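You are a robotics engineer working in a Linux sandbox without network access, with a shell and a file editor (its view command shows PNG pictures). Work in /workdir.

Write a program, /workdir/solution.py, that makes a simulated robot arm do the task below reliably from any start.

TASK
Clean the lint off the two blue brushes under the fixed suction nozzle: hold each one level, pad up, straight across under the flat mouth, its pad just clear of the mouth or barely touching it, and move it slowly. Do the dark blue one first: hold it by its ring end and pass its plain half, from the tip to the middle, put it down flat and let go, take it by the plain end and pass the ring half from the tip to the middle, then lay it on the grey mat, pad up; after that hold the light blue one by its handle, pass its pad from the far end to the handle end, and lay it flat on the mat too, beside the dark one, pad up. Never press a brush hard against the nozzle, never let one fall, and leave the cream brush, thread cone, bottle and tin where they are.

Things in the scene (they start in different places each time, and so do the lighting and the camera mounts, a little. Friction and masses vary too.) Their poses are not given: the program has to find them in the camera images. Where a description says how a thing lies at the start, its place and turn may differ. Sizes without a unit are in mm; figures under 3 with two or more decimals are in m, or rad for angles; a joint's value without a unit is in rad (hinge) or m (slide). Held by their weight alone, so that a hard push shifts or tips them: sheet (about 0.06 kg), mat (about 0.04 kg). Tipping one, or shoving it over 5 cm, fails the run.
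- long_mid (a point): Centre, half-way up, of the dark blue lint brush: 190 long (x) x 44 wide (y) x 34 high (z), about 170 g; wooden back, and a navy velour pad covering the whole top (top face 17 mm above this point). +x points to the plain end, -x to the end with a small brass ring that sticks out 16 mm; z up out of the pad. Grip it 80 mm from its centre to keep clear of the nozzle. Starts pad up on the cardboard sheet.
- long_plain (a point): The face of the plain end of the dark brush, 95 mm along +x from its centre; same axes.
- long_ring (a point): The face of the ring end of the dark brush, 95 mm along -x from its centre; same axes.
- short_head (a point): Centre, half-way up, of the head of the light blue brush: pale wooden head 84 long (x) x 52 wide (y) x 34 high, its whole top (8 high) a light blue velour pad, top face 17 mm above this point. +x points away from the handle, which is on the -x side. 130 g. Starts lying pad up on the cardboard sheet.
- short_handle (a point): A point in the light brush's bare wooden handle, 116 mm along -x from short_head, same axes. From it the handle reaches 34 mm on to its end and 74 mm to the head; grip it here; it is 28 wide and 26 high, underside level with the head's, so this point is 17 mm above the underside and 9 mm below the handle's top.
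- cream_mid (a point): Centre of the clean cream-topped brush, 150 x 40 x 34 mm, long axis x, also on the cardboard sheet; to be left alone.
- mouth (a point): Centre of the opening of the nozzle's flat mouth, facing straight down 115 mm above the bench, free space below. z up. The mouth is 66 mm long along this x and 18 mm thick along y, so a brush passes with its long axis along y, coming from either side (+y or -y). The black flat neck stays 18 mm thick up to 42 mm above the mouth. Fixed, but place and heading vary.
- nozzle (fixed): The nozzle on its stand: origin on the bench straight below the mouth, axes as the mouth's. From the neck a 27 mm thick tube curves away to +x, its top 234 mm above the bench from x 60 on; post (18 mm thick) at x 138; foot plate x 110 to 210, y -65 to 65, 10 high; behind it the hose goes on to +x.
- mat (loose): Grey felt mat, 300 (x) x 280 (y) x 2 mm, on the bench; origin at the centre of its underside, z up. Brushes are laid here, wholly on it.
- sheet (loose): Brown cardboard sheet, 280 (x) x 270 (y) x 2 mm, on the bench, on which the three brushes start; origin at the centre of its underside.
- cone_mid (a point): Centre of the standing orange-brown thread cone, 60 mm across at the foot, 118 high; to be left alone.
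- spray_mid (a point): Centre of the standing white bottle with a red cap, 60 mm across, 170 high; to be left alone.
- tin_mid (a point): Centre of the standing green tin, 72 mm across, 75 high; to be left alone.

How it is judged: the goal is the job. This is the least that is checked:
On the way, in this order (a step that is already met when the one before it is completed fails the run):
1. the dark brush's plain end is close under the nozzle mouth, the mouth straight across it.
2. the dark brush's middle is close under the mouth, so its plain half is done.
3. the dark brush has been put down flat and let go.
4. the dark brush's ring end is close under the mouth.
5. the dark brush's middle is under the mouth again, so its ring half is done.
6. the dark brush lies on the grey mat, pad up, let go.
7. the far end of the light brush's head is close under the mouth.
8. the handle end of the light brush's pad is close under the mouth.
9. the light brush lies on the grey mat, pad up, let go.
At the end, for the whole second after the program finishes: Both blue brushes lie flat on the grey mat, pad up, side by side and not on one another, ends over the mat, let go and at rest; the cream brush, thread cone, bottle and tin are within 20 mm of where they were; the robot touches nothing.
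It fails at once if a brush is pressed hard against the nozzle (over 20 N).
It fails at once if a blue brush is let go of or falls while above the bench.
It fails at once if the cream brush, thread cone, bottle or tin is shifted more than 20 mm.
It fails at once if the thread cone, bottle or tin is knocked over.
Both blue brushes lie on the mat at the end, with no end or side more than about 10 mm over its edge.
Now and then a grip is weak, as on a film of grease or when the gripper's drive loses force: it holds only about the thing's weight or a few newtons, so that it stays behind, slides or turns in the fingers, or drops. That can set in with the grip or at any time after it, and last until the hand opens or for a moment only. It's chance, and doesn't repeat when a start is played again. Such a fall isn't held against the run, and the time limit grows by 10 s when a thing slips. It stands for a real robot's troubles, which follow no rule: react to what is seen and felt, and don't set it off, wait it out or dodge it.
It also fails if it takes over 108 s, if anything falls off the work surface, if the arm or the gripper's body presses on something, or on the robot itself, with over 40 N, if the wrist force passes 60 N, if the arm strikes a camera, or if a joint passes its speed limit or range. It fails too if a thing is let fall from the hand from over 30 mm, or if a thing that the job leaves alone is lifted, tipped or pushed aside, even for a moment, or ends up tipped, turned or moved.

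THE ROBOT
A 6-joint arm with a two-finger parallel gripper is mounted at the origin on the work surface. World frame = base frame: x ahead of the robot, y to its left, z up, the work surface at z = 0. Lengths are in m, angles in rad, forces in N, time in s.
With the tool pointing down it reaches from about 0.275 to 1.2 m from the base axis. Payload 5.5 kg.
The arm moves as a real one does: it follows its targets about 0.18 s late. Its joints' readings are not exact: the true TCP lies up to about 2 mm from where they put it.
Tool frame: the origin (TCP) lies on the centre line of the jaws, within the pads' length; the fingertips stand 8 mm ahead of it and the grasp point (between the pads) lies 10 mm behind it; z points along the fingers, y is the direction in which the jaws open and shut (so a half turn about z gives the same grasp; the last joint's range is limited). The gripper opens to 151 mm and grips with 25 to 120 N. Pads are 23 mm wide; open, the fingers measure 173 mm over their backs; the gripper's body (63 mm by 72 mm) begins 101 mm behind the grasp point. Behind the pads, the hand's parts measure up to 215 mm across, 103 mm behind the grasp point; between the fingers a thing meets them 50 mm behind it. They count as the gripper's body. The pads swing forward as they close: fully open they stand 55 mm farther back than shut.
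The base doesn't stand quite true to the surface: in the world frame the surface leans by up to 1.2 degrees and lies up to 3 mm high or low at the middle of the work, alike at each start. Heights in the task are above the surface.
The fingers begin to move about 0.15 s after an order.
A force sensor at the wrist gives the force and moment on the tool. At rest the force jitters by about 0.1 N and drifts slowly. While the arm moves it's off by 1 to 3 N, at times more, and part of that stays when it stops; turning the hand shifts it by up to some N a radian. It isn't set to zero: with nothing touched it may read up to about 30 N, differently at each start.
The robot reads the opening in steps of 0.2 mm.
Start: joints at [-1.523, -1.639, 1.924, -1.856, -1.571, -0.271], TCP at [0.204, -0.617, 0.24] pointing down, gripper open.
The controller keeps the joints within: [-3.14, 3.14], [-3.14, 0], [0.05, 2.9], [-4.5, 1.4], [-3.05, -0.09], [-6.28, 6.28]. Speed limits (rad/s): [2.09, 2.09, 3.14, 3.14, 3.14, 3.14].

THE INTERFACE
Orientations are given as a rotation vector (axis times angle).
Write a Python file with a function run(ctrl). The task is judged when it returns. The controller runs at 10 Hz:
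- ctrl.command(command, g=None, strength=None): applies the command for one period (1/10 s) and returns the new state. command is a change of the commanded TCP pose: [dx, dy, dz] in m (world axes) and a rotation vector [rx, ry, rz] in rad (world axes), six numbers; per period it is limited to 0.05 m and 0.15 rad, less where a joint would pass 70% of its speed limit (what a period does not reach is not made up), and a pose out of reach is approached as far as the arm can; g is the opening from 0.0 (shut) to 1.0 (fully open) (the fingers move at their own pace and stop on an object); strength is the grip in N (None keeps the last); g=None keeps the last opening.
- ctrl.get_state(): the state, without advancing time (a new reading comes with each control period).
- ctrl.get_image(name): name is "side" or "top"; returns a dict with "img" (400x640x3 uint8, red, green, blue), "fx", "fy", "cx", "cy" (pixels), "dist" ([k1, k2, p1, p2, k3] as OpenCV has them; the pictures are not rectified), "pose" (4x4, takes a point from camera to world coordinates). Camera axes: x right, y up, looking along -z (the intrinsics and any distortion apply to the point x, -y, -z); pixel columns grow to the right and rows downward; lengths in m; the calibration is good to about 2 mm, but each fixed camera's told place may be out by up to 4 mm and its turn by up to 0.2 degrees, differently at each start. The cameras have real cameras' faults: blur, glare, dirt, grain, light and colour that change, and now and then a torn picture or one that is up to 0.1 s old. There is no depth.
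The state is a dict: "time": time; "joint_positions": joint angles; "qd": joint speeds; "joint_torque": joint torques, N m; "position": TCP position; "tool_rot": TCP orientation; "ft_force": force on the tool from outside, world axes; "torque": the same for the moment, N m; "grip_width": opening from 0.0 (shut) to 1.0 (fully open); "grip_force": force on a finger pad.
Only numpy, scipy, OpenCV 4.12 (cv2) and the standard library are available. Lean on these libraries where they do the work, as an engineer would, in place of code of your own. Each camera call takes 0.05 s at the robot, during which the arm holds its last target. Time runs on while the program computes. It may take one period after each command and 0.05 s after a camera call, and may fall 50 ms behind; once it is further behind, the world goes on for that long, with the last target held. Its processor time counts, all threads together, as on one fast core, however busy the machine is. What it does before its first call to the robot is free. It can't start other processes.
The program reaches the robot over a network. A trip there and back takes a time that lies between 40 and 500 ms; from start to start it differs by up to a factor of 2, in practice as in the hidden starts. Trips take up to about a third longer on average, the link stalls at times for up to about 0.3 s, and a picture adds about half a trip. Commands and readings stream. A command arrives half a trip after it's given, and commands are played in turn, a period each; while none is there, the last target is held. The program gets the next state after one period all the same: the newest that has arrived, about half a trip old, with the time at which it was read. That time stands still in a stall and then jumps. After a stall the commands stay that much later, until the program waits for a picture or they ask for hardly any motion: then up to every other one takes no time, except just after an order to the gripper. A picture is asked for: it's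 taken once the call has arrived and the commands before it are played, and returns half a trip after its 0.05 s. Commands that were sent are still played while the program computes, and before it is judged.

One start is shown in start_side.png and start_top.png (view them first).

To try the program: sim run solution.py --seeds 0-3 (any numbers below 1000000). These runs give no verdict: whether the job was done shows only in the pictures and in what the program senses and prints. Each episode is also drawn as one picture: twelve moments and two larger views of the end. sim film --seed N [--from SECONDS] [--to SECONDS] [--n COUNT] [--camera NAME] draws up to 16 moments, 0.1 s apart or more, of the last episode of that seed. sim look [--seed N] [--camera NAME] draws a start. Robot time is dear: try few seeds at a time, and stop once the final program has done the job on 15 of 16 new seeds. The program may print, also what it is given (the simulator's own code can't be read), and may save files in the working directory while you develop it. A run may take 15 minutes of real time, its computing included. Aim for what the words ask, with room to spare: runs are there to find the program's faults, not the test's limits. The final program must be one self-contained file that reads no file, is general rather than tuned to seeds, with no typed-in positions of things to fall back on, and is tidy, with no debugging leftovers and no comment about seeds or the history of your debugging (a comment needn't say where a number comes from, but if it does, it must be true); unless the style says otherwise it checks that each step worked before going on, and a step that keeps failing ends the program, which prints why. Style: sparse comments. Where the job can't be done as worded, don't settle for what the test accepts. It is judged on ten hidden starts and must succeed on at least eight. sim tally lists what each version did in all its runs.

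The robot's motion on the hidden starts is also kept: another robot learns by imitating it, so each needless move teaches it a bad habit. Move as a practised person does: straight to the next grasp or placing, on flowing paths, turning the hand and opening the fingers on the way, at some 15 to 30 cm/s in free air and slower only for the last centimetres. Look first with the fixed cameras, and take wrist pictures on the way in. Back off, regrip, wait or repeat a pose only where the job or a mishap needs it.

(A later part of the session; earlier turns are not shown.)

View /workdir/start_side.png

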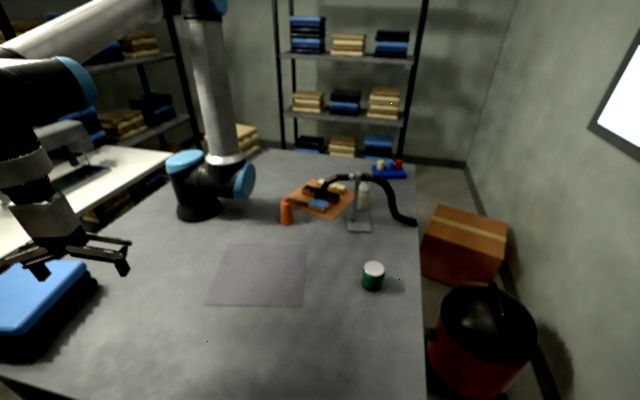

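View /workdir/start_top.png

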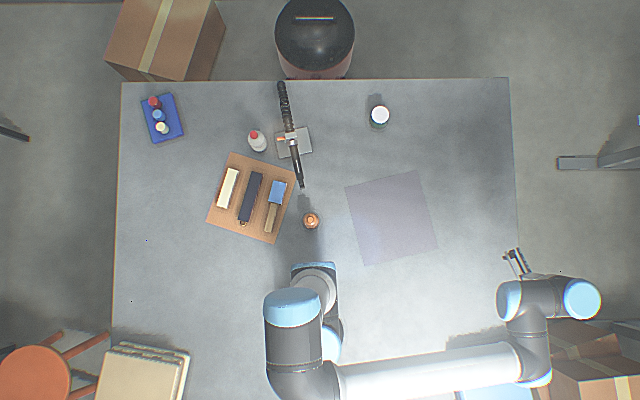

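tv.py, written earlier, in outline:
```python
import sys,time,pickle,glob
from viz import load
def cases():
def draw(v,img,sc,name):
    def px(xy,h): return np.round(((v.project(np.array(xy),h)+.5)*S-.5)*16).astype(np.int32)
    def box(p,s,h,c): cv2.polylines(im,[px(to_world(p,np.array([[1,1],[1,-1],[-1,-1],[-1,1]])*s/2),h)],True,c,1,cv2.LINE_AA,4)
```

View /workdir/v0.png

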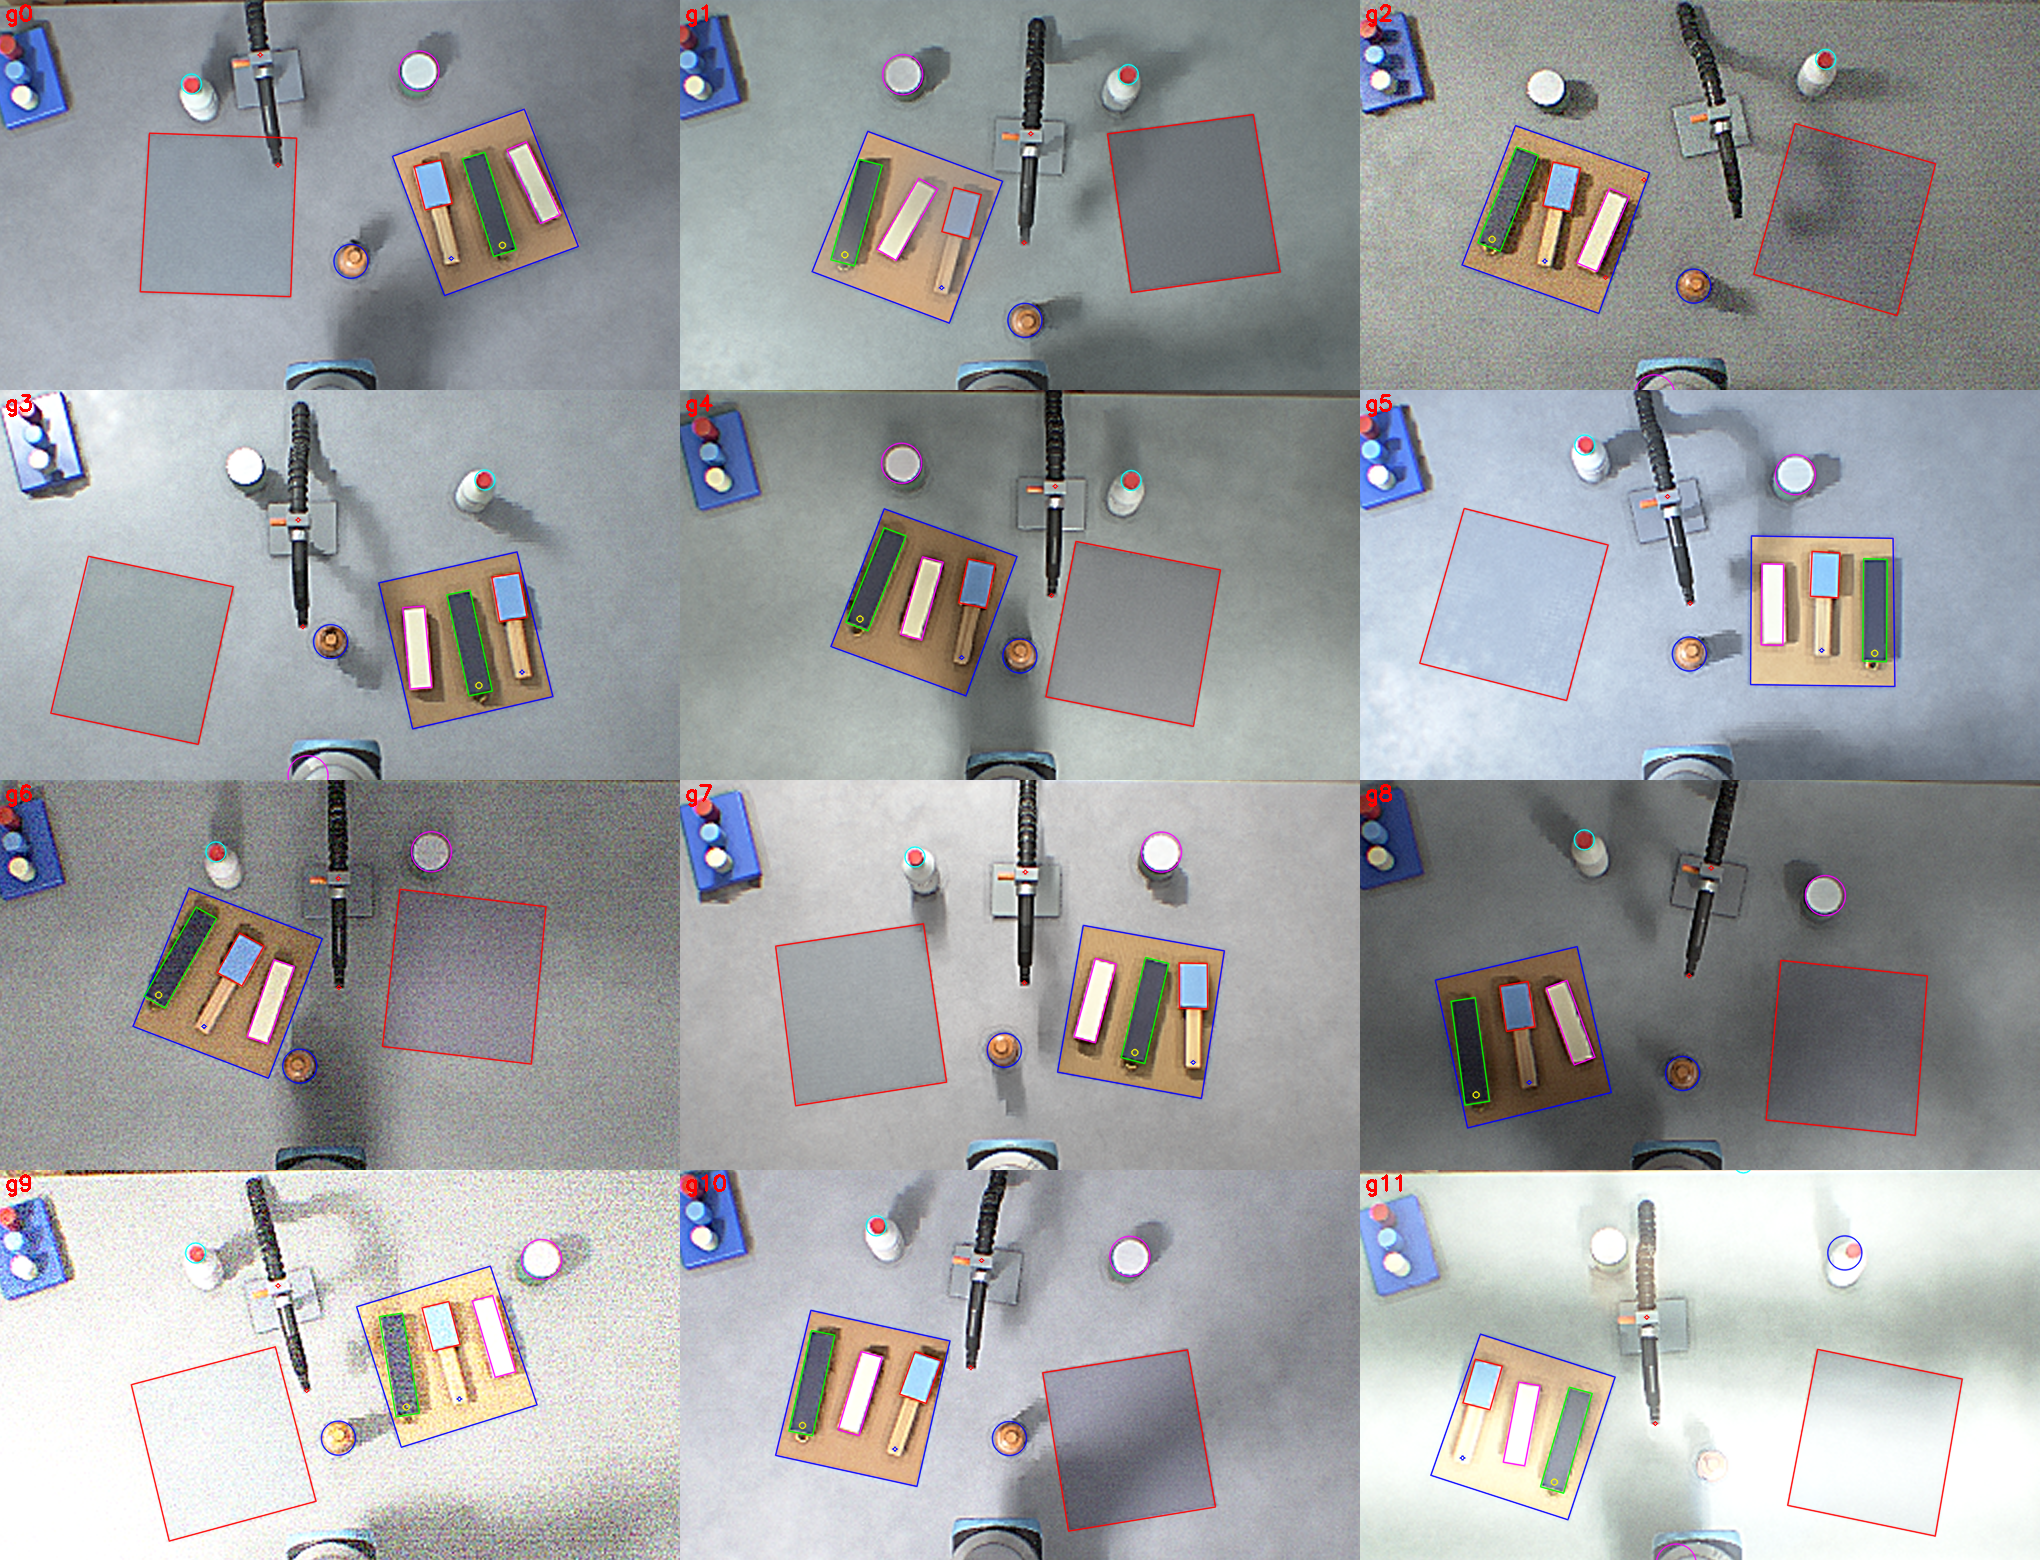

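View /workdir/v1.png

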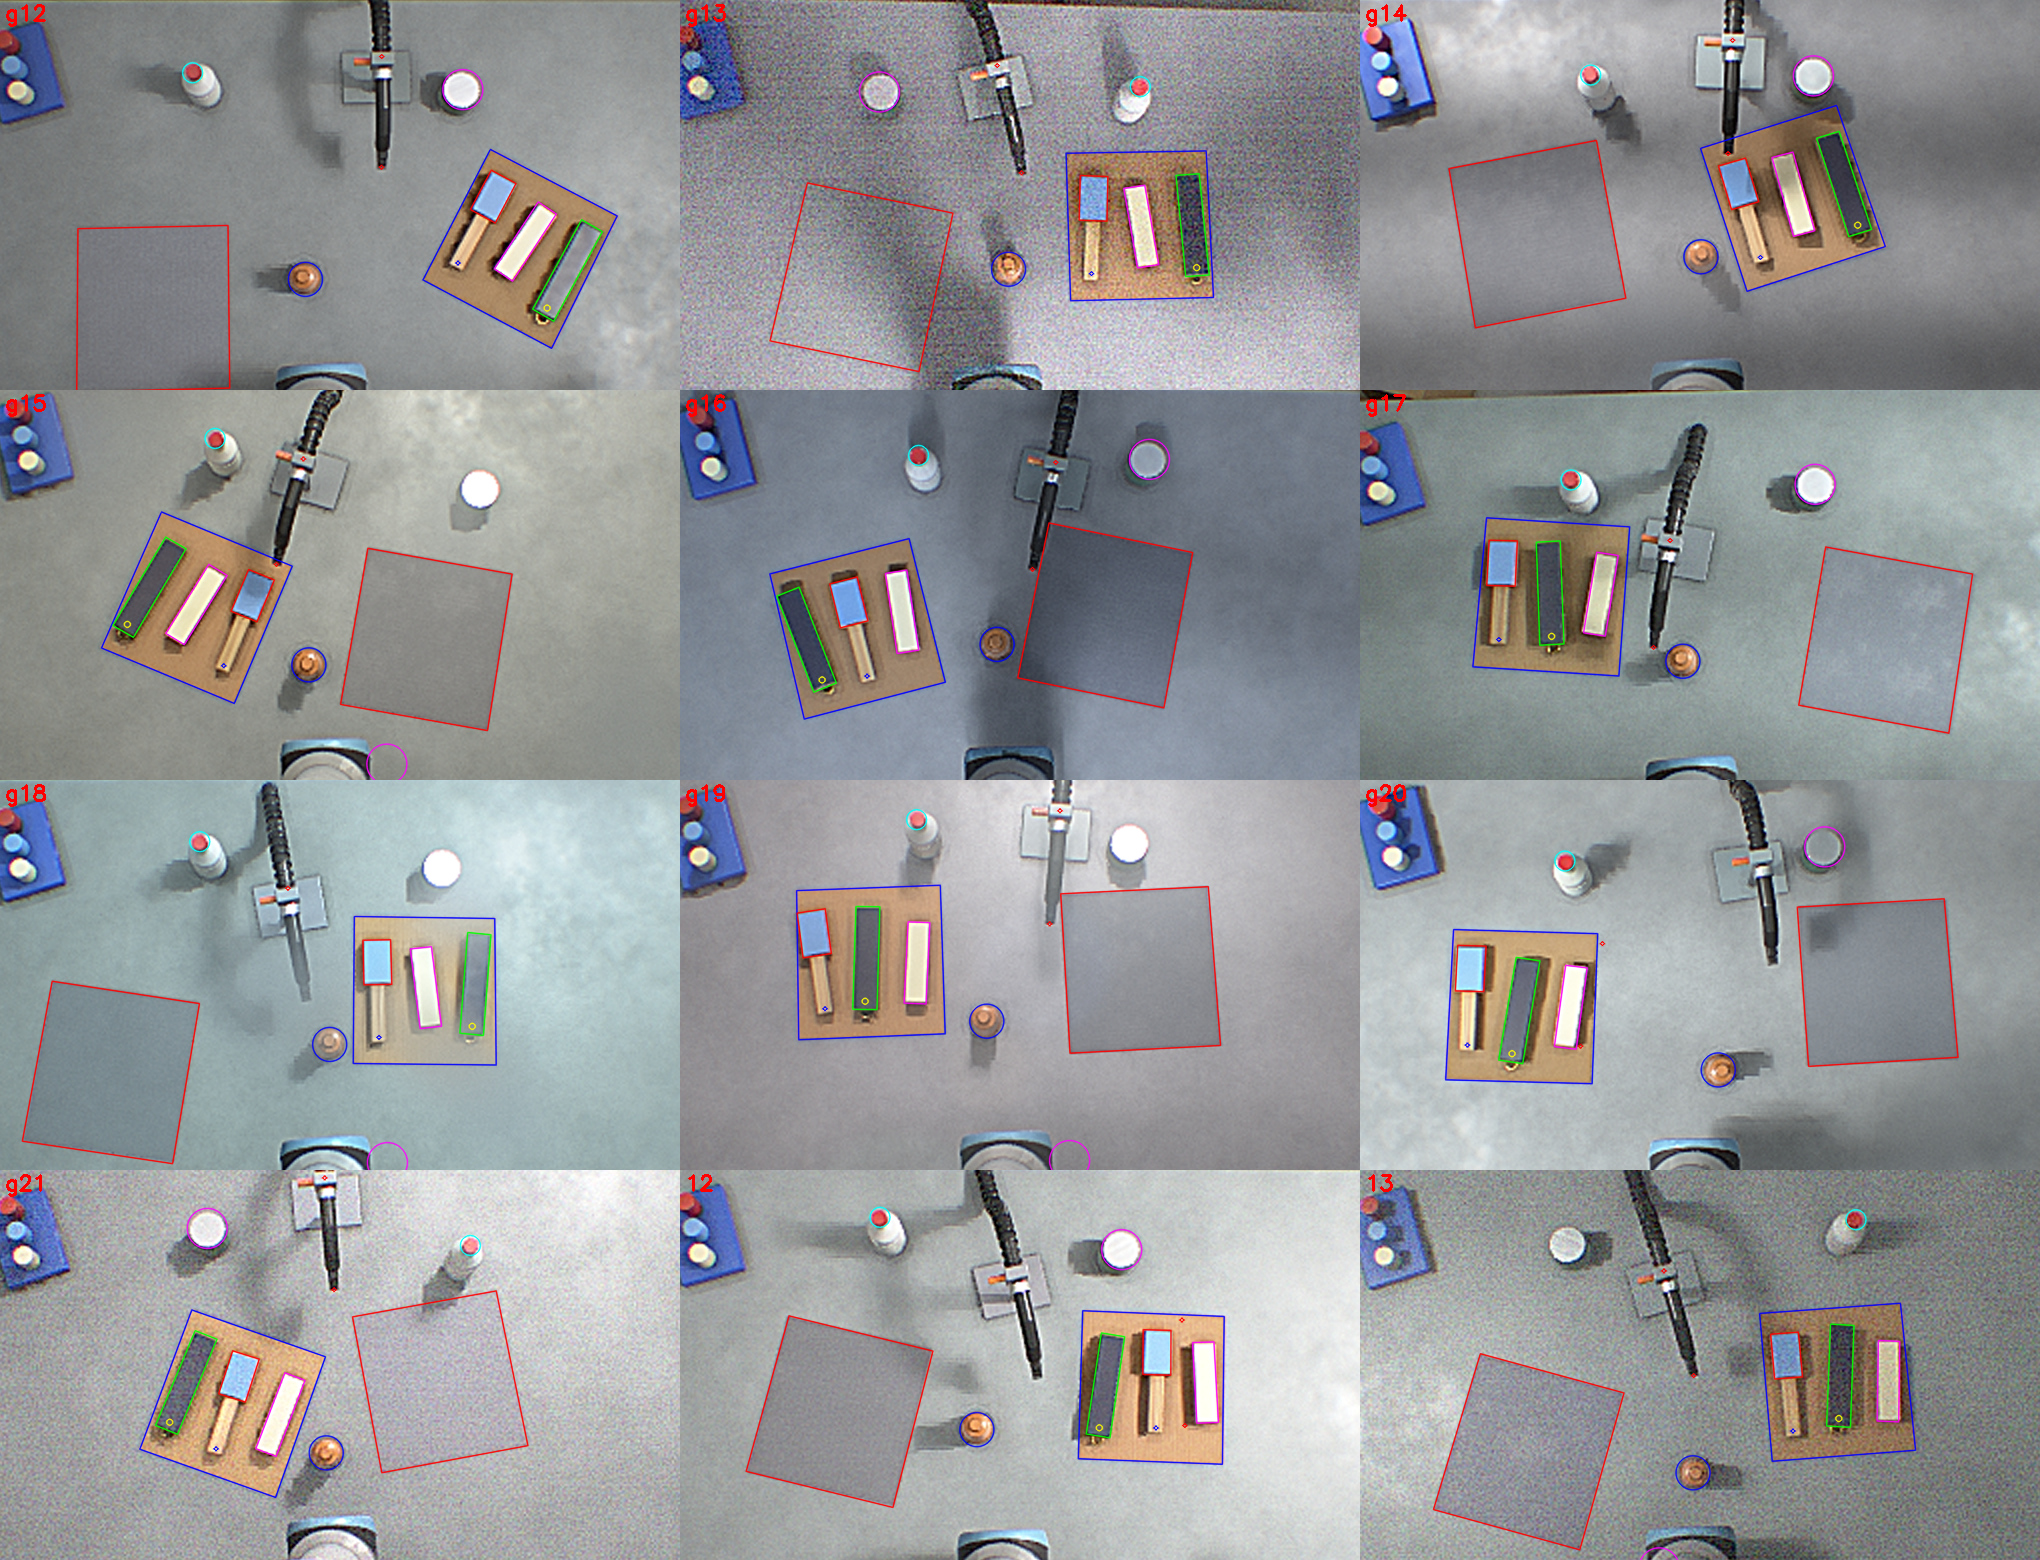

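```bash
cd /workdir; cat > t2.py <<'E'
from tv import *
A=[];B=[];C=[]
for k in [0,1,3,4,5,6,7,8,9,10,12,13,14,15,16,17,19,21]:
    d=load(k); v=View(d['top'][:3]); sc=survey(v)
    g=grid((-.06,.26,-.08,.08),.0005); xy=to_world(sc.nozzle,g)
    im=np.mean([c['img'] for c in d['top']],0).astype('f4')
    A.append(v.plan(im,xy,.228)); B.append(v.plan(im,xy,.01))
    s=View(d['side']); 
    g=grid((0.0,.32,-.06,.26),.0005); xy=to_world(sc.nozzle,np.stack([g[...,1],0*g[...,1]],-1))
    C.append(s.plan(d['side'][0]['img'].astype('f4'),xy,g[...,0])[::-1])
o=[np.mean(a,0)[...,::-1].astype('u1').copy() for a in (A,B,C)]
for a in o[:2]:
    for x in range(-50,260,50): cv2.line(a,(0,(x+60)*2),(30,(x+60)*2),(0,0,255)); cv2.putText(a,str(x),(32,(x+60)*2),0,.4,(0,0,255))
    for x in (110,210): cv2.line(a,(290,(x+60)*2),(320,(x+60)*2),(0,255,0))
for x in (-33,33,138): cv2.line(o[2],((x+60)*2,380),((x+60)*2,440),(0,0,255))
cv2.line(o[2],(0,640-230),(200,640-230),(0,0,255))
cv2.imwrite('m1.png',cv2.resize(np.hstack(o),None,fx=1.5,fy=1.5))
E
python3 t2.py
```

View /workdir/m1.png

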